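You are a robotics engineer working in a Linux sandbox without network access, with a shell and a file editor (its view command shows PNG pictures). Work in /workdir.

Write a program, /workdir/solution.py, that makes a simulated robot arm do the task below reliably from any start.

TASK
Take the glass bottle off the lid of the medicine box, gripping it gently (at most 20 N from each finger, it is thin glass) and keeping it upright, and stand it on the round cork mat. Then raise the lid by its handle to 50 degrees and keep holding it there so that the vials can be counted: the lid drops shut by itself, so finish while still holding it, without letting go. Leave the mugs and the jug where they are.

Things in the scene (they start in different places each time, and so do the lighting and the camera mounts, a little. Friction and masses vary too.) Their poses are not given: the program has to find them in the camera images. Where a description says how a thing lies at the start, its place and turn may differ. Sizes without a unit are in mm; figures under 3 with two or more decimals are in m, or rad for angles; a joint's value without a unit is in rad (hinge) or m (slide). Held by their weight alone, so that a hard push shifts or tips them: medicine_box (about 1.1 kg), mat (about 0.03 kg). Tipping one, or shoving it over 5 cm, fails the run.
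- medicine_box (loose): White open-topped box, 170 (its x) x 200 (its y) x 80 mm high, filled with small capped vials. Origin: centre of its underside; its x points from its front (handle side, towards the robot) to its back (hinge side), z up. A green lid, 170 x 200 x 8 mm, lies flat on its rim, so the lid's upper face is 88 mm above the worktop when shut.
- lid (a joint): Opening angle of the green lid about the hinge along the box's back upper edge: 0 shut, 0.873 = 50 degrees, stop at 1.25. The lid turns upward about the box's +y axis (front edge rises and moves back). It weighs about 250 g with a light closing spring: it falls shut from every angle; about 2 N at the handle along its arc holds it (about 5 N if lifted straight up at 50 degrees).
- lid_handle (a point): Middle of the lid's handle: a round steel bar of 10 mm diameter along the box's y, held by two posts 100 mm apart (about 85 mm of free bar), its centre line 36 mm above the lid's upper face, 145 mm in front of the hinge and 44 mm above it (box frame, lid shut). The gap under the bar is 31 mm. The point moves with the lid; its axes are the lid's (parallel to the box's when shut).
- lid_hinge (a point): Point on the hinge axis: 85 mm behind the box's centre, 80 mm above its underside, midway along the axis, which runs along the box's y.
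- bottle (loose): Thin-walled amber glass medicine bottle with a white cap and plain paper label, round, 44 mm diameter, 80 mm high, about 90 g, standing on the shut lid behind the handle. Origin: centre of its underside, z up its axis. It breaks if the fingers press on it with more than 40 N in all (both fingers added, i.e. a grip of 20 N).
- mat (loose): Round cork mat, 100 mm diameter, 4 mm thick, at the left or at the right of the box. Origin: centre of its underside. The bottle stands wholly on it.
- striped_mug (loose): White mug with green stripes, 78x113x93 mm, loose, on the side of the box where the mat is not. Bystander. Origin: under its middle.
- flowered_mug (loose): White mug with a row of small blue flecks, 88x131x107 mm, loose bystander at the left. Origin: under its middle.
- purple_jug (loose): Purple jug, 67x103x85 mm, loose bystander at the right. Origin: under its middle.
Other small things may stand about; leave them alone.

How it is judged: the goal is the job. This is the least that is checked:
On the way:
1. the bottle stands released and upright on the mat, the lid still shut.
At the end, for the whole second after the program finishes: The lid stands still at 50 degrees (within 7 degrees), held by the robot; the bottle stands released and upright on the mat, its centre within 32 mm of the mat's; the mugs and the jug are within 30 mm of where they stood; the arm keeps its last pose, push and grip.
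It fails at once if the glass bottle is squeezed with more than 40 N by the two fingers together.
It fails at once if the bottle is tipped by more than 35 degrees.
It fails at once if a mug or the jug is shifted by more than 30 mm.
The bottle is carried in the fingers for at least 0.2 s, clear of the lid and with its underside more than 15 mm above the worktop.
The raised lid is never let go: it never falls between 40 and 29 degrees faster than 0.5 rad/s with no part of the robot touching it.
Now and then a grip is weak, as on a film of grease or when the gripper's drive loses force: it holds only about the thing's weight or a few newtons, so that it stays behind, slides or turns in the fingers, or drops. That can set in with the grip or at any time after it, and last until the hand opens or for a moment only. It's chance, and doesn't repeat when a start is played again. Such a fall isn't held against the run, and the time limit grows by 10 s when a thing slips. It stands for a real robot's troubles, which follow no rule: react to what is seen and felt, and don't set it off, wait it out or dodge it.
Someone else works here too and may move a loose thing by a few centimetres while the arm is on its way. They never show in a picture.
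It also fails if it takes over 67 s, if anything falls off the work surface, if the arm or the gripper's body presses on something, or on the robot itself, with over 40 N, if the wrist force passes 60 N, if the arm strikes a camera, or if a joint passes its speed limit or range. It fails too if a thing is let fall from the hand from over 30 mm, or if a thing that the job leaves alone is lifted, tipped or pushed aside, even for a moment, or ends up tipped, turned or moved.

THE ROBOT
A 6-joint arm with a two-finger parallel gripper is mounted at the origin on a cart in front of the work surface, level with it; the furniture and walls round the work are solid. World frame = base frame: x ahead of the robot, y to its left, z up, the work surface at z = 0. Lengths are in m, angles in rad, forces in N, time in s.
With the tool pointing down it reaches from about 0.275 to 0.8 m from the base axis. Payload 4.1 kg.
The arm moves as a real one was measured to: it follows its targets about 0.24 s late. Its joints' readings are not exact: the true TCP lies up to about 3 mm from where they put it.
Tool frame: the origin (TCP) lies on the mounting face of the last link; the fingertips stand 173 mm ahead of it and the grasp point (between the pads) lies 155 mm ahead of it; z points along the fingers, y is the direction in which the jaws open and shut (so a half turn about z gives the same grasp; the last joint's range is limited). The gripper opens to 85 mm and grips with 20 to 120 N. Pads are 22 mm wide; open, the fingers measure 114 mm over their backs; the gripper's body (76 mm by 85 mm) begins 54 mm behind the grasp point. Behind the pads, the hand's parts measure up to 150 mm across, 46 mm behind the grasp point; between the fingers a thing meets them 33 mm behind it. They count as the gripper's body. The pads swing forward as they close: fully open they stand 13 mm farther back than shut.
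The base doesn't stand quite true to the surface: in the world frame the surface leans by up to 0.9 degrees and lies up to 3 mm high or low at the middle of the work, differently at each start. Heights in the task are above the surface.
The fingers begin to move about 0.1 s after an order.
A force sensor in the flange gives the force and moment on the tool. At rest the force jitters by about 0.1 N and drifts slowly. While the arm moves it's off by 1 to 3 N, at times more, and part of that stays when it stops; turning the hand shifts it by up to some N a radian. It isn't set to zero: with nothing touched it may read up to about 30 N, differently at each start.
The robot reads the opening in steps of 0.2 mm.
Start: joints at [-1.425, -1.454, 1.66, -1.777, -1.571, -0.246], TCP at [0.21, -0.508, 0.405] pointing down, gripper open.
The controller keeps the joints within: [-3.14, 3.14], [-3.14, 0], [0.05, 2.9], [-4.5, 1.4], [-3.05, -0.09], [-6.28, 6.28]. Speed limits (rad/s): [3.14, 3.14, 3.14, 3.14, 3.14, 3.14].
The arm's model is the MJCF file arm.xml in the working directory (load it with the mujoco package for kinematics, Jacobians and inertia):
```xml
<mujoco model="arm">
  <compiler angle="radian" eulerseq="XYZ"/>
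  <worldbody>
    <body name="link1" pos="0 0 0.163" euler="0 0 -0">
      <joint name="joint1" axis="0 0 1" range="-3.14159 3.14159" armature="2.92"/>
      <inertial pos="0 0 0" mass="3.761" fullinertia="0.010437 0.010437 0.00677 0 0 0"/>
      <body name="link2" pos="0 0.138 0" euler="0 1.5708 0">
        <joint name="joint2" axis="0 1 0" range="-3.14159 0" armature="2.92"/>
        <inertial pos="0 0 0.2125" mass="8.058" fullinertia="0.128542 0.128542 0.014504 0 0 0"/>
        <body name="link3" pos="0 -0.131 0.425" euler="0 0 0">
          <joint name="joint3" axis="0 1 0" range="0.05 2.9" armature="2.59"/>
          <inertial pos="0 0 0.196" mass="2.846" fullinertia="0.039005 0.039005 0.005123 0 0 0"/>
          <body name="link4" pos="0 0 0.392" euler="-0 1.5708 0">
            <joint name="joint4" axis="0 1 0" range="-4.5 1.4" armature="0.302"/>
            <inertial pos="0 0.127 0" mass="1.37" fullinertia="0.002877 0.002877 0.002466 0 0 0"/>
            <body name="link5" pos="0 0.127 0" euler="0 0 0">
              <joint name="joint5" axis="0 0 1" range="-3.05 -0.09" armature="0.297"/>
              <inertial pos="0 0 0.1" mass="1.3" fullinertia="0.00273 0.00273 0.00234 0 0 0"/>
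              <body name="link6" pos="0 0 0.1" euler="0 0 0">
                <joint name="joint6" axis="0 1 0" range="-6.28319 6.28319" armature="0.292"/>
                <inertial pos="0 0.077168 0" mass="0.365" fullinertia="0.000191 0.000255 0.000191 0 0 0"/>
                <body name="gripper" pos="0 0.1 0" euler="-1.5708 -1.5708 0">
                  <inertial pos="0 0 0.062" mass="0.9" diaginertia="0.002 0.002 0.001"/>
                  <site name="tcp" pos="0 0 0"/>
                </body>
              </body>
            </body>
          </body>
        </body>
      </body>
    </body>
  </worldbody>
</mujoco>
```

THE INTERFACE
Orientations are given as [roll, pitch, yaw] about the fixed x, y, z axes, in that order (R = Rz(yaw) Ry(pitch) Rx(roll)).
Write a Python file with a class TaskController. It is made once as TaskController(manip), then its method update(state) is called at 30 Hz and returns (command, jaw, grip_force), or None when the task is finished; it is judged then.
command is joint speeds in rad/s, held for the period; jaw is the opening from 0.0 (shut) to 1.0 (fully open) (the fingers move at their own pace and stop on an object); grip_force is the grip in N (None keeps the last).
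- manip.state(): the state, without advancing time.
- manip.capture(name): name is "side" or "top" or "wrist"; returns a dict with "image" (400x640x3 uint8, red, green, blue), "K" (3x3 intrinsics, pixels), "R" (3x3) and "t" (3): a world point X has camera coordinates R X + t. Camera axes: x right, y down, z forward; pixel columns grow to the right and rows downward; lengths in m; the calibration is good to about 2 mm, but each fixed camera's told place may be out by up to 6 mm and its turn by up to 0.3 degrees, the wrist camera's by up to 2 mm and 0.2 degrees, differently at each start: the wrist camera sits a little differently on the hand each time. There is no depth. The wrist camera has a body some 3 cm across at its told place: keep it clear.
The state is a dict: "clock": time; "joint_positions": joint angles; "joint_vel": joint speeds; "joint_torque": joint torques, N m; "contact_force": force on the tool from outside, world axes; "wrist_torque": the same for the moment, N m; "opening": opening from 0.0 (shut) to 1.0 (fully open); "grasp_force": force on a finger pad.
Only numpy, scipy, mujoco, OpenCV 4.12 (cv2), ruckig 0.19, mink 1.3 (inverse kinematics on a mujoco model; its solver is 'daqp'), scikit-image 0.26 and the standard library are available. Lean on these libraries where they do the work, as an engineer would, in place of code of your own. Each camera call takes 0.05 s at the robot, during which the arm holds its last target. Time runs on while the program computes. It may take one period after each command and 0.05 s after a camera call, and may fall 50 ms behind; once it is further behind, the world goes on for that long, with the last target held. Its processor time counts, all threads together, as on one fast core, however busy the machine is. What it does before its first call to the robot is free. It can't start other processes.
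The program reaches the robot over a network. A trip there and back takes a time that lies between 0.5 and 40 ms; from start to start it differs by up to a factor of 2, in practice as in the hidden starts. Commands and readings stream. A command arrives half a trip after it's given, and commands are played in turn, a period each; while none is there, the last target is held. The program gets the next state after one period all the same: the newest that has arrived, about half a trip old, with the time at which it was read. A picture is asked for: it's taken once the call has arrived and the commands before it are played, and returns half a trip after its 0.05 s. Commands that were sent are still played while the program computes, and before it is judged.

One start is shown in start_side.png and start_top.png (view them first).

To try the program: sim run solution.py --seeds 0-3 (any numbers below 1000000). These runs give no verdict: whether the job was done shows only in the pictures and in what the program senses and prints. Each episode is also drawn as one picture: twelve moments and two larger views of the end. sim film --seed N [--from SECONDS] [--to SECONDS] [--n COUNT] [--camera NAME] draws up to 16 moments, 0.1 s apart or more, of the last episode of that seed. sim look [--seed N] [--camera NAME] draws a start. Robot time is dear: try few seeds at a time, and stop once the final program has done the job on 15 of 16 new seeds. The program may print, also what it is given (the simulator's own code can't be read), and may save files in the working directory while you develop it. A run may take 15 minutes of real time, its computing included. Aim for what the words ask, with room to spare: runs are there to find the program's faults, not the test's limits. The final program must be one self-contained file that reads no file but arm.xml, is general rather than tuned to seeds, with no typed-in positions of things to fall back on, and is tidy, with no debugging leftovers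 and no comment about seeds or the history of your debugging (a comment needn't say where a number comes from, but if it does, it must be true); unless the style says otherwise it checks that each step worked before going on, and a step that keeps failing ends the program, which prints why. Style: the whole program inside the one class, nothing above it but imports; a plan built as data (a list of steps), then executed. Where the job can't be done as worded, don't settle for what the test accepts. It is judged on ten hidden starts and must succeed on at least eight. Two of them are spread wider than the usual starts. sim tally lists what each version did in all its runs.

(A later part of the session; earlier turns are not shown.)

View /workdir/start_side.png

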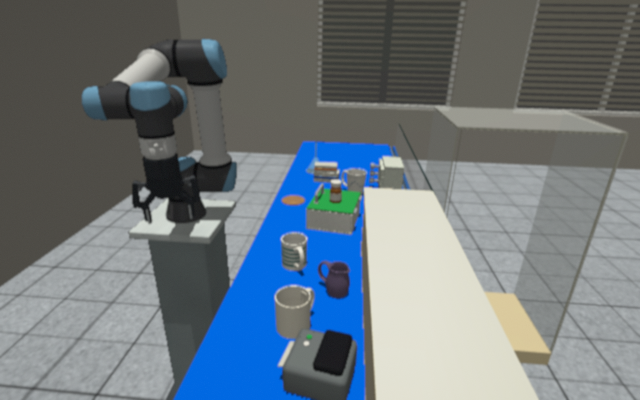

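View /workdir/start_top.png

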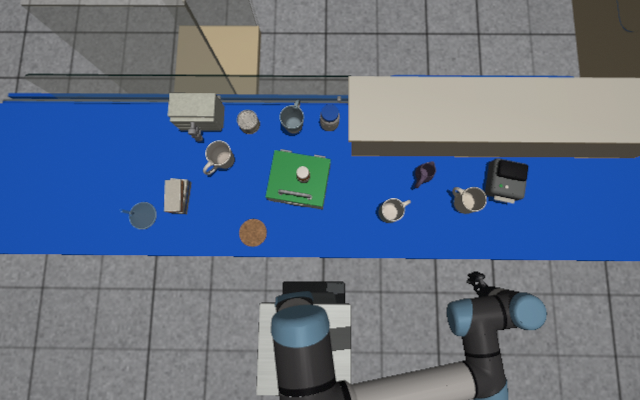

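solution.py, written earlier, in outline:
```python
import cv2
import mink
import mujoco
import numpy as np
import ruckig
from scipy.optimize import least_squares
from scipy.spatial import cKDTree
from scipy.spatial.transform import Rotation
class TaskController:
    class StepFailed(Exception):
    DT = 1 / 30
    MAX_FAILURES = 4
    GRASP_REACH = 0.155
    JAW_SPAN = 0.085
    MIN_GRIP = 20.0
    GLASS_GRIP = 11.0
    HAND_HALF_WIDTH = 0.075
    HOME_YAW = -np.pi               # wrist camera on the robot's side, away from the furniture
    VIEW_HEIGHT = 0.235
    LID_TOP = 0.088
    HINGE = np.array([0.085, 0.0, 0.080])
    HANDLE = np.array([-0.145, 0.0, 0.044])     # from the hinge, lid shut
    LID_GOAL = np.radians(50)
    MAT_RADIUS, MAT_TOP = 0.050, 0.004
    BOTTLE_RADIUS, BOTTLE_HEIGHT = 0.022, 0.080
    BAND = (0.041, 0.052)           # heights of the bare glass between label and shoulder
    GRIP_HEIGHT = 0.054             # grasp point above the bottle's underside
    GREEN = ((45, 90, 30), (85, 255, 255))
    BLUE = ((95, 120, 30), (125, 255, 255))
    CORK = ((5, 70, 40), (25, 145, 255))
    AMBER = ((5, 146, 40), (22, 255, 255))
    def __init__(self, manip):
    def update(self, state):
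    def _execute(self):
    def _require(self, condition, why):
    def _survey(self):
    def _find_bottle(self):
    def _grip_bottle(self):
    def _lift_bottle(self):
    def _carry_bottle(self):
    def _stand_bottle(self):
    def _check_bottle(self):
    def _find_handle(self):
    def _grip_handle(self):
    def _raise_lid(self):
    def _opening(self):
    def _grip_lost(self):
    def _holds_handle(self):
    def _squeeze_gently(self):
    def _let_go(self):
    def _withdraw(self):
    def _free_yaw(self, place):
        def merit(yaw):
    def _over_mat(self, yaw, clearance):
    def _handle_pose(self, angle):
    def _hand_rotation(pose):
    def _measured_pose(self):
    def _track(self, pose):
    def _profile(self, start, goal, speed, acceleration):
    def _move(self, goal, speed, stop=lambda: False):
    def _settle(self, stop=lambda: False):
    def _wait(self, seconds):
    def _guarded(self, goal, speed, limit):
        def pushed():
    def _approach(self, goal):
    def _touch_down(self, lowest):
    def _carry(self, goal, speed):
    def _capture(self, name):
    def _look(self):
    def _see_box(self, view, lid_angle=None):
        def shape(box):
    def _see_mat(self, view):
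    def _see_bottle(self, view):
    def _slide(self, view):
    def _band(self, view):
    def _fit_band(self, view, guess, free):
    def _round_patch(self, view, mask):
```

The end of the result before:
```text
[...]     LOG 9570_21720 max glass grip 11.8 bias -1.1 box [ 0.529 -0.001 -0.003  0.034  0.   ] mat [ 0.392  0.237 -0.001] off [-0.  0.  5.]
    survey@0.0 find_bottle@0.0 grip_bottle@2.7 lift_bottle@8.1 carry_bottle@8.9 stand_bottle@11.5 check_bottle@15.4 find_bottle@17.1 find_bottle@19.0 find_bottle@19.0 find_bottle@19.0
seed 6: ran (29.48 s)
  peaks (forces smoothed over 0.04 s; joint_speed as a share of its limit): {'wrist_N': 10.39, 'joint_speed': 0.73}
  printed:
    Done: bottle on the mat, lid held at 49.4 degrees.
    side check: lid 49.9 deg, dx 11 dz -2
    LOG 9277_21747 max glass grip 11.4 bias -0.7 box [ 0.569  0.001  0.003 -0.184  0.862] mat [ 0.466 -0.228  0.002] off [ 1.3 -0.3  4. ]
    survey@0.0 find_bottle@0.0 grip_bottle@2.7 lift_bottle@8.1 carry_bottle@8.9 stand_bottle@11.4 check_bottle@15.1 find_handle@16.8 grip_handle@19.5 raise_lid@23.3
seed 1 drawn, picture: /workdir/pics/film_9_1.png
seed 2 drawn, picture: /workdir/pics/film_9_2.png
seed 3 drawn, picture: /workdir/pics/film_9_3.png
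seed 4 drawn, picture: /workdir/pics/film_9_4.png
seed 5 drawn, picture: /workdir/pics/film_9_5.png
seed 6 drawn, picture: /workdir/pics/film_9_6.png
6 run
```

```bash
cd /workdir; cat > dev/a.py <<'E'
import pickle,glob,cv2,numpy as np
rows=[]
for k,ts in (('9546',[1,2,3]),('9577',[5,6,7]),('9570',[7,8,9])):
    log,pics=pickle.load(open(glob.glob(f'dev/logs/{k}*')[0],'rb'))
    r=[]
    for i in ts:
        p=pics[i];im=p['image'][:,:,::-1].copy()
        for w,x,e,pr,res in p['fits']: im[e[:,1],e[:,0]]=(0,255,255)
        r.append(im)
        h=cv2.cvtColor(p['image'],cv2.COLOR_RGB2HSV);m=cv2.erode(cv2.inRange(h,(3,60,30),(25,255,255)),np.ones((3,3)))>0
        print(k,p['tag'],np.histogram(h[m][:,1],range(80,230,10))[0])
    rows.append(np.hstack(r))
cv2.imwrite('dev/m.png',np.vstack(rows))
E
python dev/a.py
```

View /workdir/dev/m.png

```text
9546 find bottle [  0   0   6  75  83  74 159 236 189 164  26   0   0   0]
9546 grip bottle [  0   5  30  69 102 197 232 222 209  11   0   0   0   0]
9546 find bottle [  2  17  51 153 264 299 174  83   4   0   0   0   0   0]
9577 lift bottle [  0   0   0   0   0  14 182 551 898 789  43   0   0   0]
9577 carry bottle [ 167 1034 1782 2815  721  625  658  190    0    0    0    0    0    0]
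9577 find bottle [342 732 969 969  49  64   3   0   0   0   0   0   0   0]
9570 stand bottle [  18   58  114  168 6777 2926  155  395  692 1055  203   22   22    2]
9570 check bottle [   1   23   47   55 3000 3152   29   75  151  386  142   34  181  601]
9570 find bottle [   7    9   41   61 1091 2176    7   20   38  141   73   17   73  171]
```

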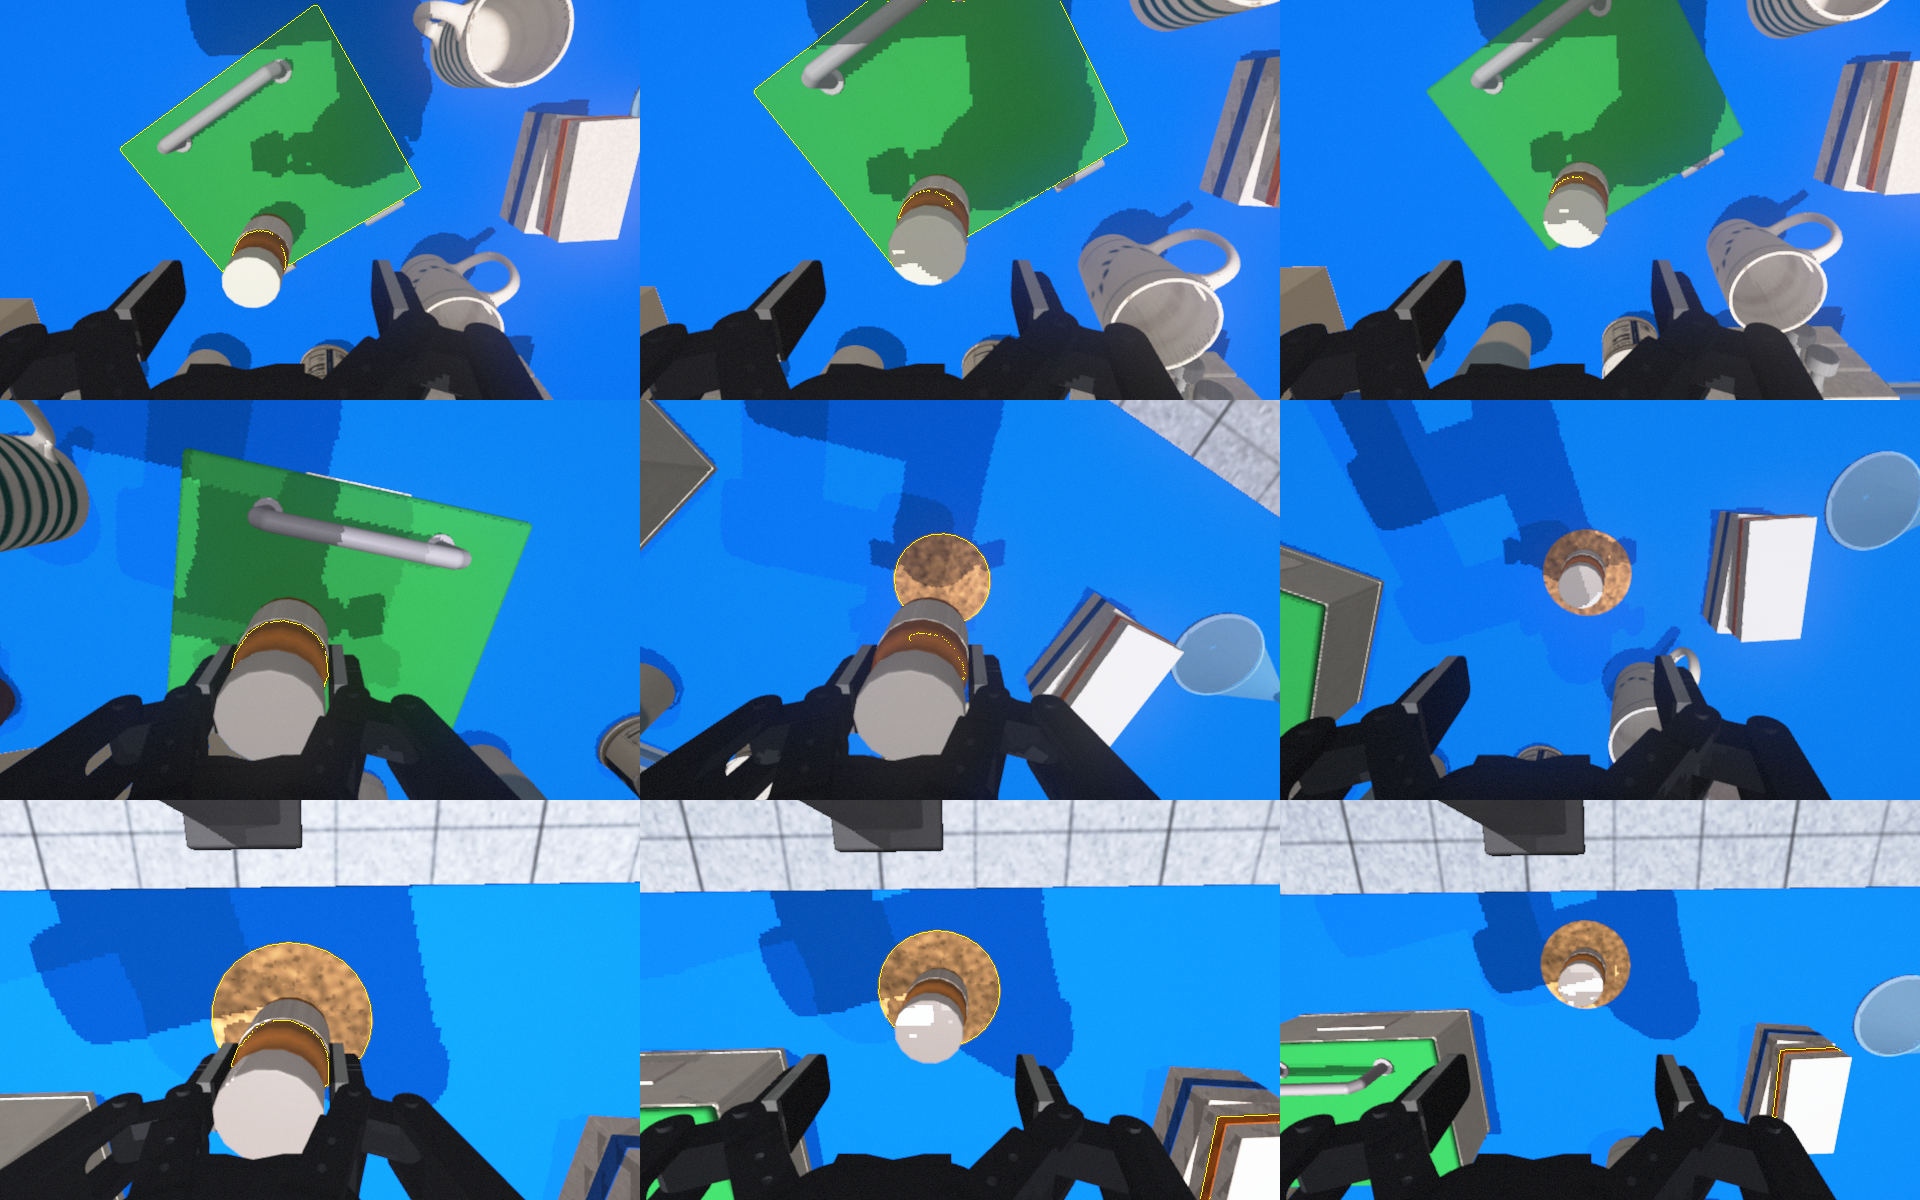

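```bash
cd /workdir; cat > dev/a.py <<'E'
import pickle,glob,cv2,numpy as np,sys
sys.path.insert(0,'.')
from solution import TaskController as T
from scipy.spatial.transform import Rotation
np.set_printoptions(precision=4,suppress=True,linewidth=200)
s=T.__new__(T);r=[]
for k in ('9604','9662','9564','9277'):
    log,pics=pickle.load(open(glob.glob(f'dev/logs/{k}*')[0],'rb'))
    b=[p for p in pics if p['tag']=='grip handle'][-1]['fits'][0][1]
    p=[p for p in pics if p['tag']=='raise lid'][-1];p['hsv']=cv2.cvtColor(p['image'],cv2.COLOR_RGB2HSV)
    e=p['fits'][0][2];c=np.mgrid[-0.17:0:2j,-0.1:0.1:2j,0:0.008:2j].reshape(3,-1).T
    sh=lambda x:s._box_point(x,s.HINGE+Rotation.from_euler('y',x[4]).apply(c))
    print(b,p['fits'][0][1],len([p for p in pics if p['tag']=='raise lid']))
    im=cv2.resize(p['image'][:,:,::-1],None,fx=3,fy=3,interpolation=cv2.INTER_CUBIC)
    rim=s._project(p,s._box_point(b,np.array([[-.085,-.1,.08],[-.085,.1,.08],[.085,.1,.08],[.085,-.1,.08]])))
    cv2.polylines(im,[(rim*3+1).astype('i4')],True,(0,0,255),1)
    cv2.polylines(im,[cv2.convexHull((s._project(p,sh(np.r_[b[:4],s.LID_GOAL]))*3+1).astype('i4'))],True,(0,255,255),1)
    r.append(im[50:950,450:1400])
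cv2.imwrite('dev/m.png',np.vstack([np.hstack(r[:2]),np.hstack(r[2:])]))
E
python dev/a.py
```

View /workdir/dev/m.png

```text
[ 0.5631 -0.1177  0.003  -0.3056  0.    ] [ 0.5705 -0.1186  0.0069 -0.3065  0.8394] 1
[0.4923 0.0667 0.0002 0.0476 0.    ] [0.4998 0.0686 0.0048 0.0443 0.8389] 1
[ 0.6099  0.0194  0.0014 -0.0637  0.    ] [ 0.6245  0.0195  0.0055 -0.0658  0.8523] 2
[ 0.5691  0.0014  0.0032 -0.1843  0.    ] [ 0.5778  0.      0.0018 -0.1847  0.862 ] 2
```

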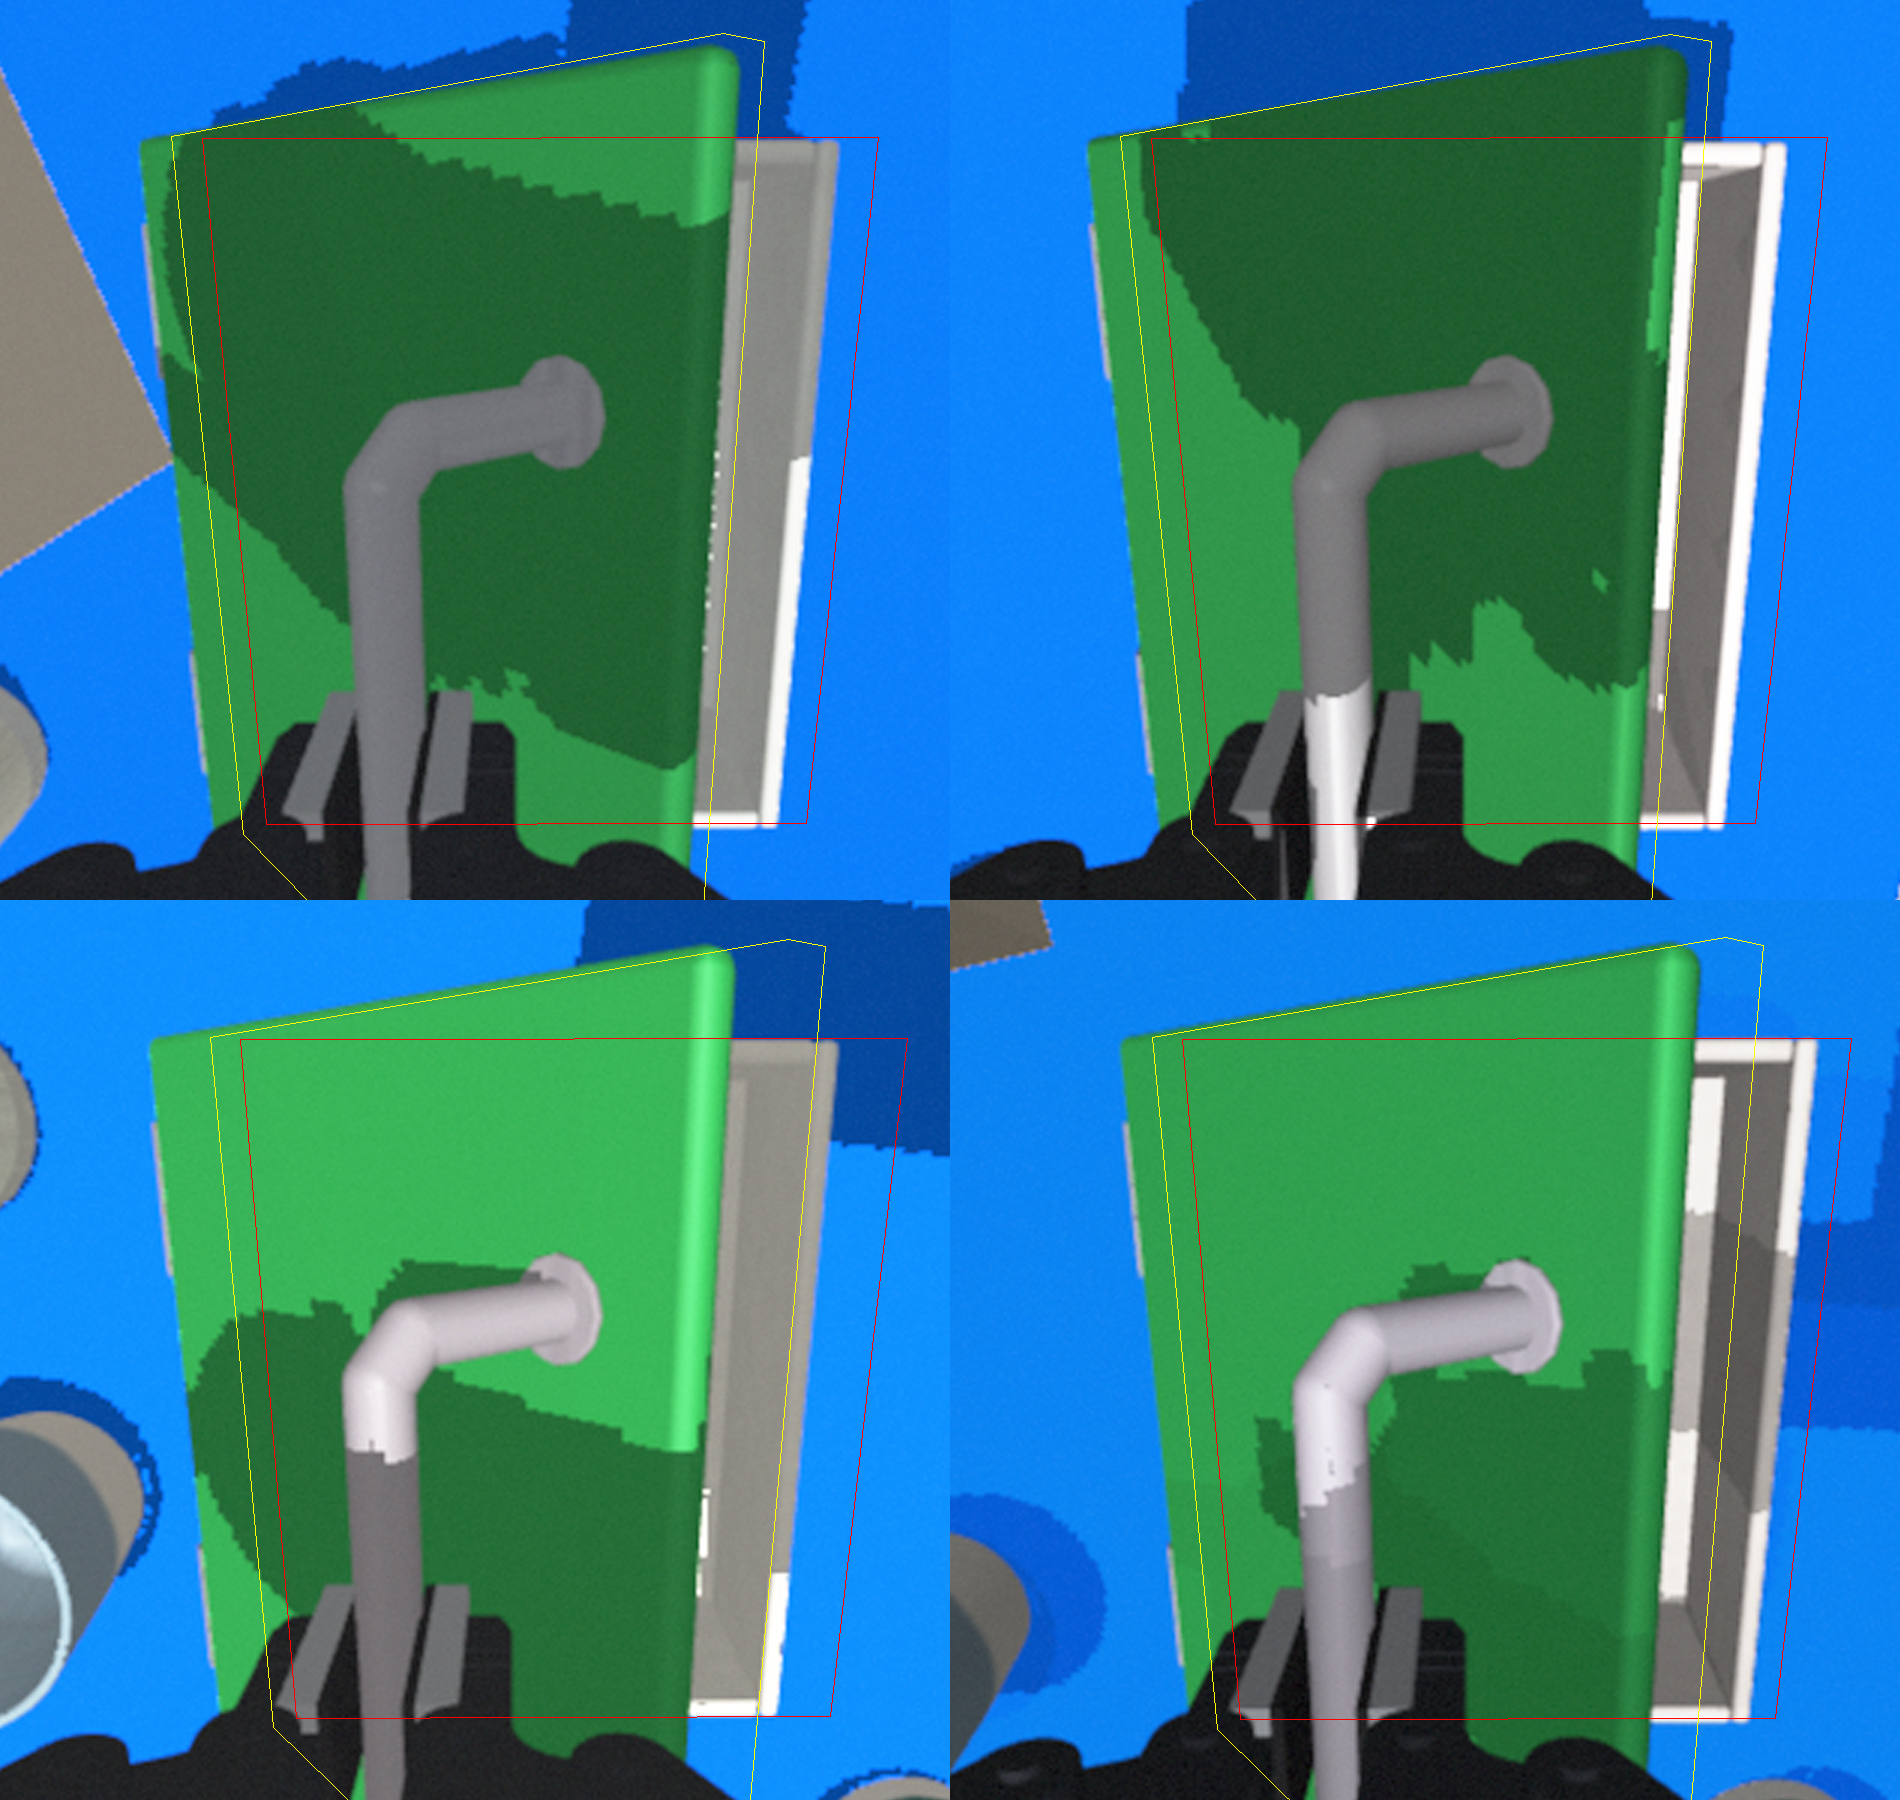

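```bash
cd /workdir; cat > dev/a.py <<'E'
import pickle,glob,cv2,numpy as np,sys
sys.path.insert(0,'.')
from solution import TaskController as T
from scipy.optimize import least_squares
np.set_printoptions(precision=4,suppress=True,linewidth=200)
s=T.__new__(T);V=[]
def edges(p):
    h=cv2.cvtColor(p['image'],cv2.COLOR_RGB2HSV)
    pale=cv2.morphologyEx(cv2.inRange(h,(0,0,60),(180,75,255)),cv2.MORPH_OPEN,np.ones((3,3)))>0
    lit=cv2.erode(h[...,2],np.ones((3,3)))>45
    a=np.argwhere((pale[:,1:]!=pale[:,:-1])&lit[:,1:])[:,::-1]+[.5,0];b=np.argwhere((pale[1:]!=pale[:-1])&lit[1:])[:,::-1]+[0,.5]
    return np.r_[a,b]
def parts(b,g): return [s._cylinder(b,g[0],(g[1],g[2])),s._cylinder(b,g[0],(g[2],.052)),s._cylinder(b,g[3],(g[4],.08))]
def res(p,e,b,g):
    d=np.array([s._outside(s._project(p,q),e) for q in parts(b,g)]);return d[abs(d).argmin(0),range(len(e))]
g0=[.022,.007,.041,.0205,.066];G=[]
for k in ('9604','9662','9564','9277','9570','9577'):
    log,pics=pickle.load(open(glob.glob(f'dev/logs/{k}*')[0],'rb'))
    ps=pics[1:4];b=ps[-1]['fits'][-1][1]
    es=[edges(p) for p in ps];es=[e[abs(res(p,e,b,g0))<5] for p,e in zip(ps,es)]
    r=least_squares(lambda x:np.concatenate([res(p,e,np.r_[x[:2],b[2]],x[2:]) for p,e in zip(ps,es)]),np.r_[b[:2],g0],loss='cauchy',x_scale=.001)
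    print(r.x[:2]-b[:2],r.x[2:],np.percentile(abs(r.fun),[50,65,80]))
    p=ps[2];im=cv2.resize(p['image'][:,:,::-1],None,fx=3,fy=3,interpolation=0)
    for q in es[2]: cv2.circle(im,(q*3+1).astype(int),1,(0,255,255),-1)
    for q in parts(np.r_[r.x[:2],b[2]],r.x[2:]): cv2.polylines(im,[cv2.convexHull((s._project(p,q)*3+1).astype('i4'))],True,(0,0,255),1)
    V.append(im[550:1150,600:1100])
cv2.imwrite('dev/m.png',np.vstack([np.hstack(V[:3]),np.hstack(V[3:])]))
E
python dev/a.py
```

View /workdir/dev/m.png

```text
[-0.0002  0.    ] [0.0226 0.0118 0.0427 0.0202 0.0665] [0.3763 0.5321 0.7813]
[ 0.0001 -0.0003] [0.0224 0.01   0.041  0.0202 0.0658] [0.4876 0.6796 0.9362]
[-0.0003 -0.0001] [0.0224 0.0132 0.0419 0.0203 0.0663] [0.394  0.5486 0.7761]
[ 0.0004 -0.0001] [0.0225 0.0092 0.0406 0.02   0.0657] [0.3203 0.4374 0.598 ]
[-0.0009 -0.0001] [0.0223 0.0112 0.0422 0.0203 0.0676] [0.5071 0.7203 0.999 ]
[0.0001 0.0001] [0.0226 0.0105 0.0417 0.0201 0.0662] [0.323  0.4414 0.5959]
```

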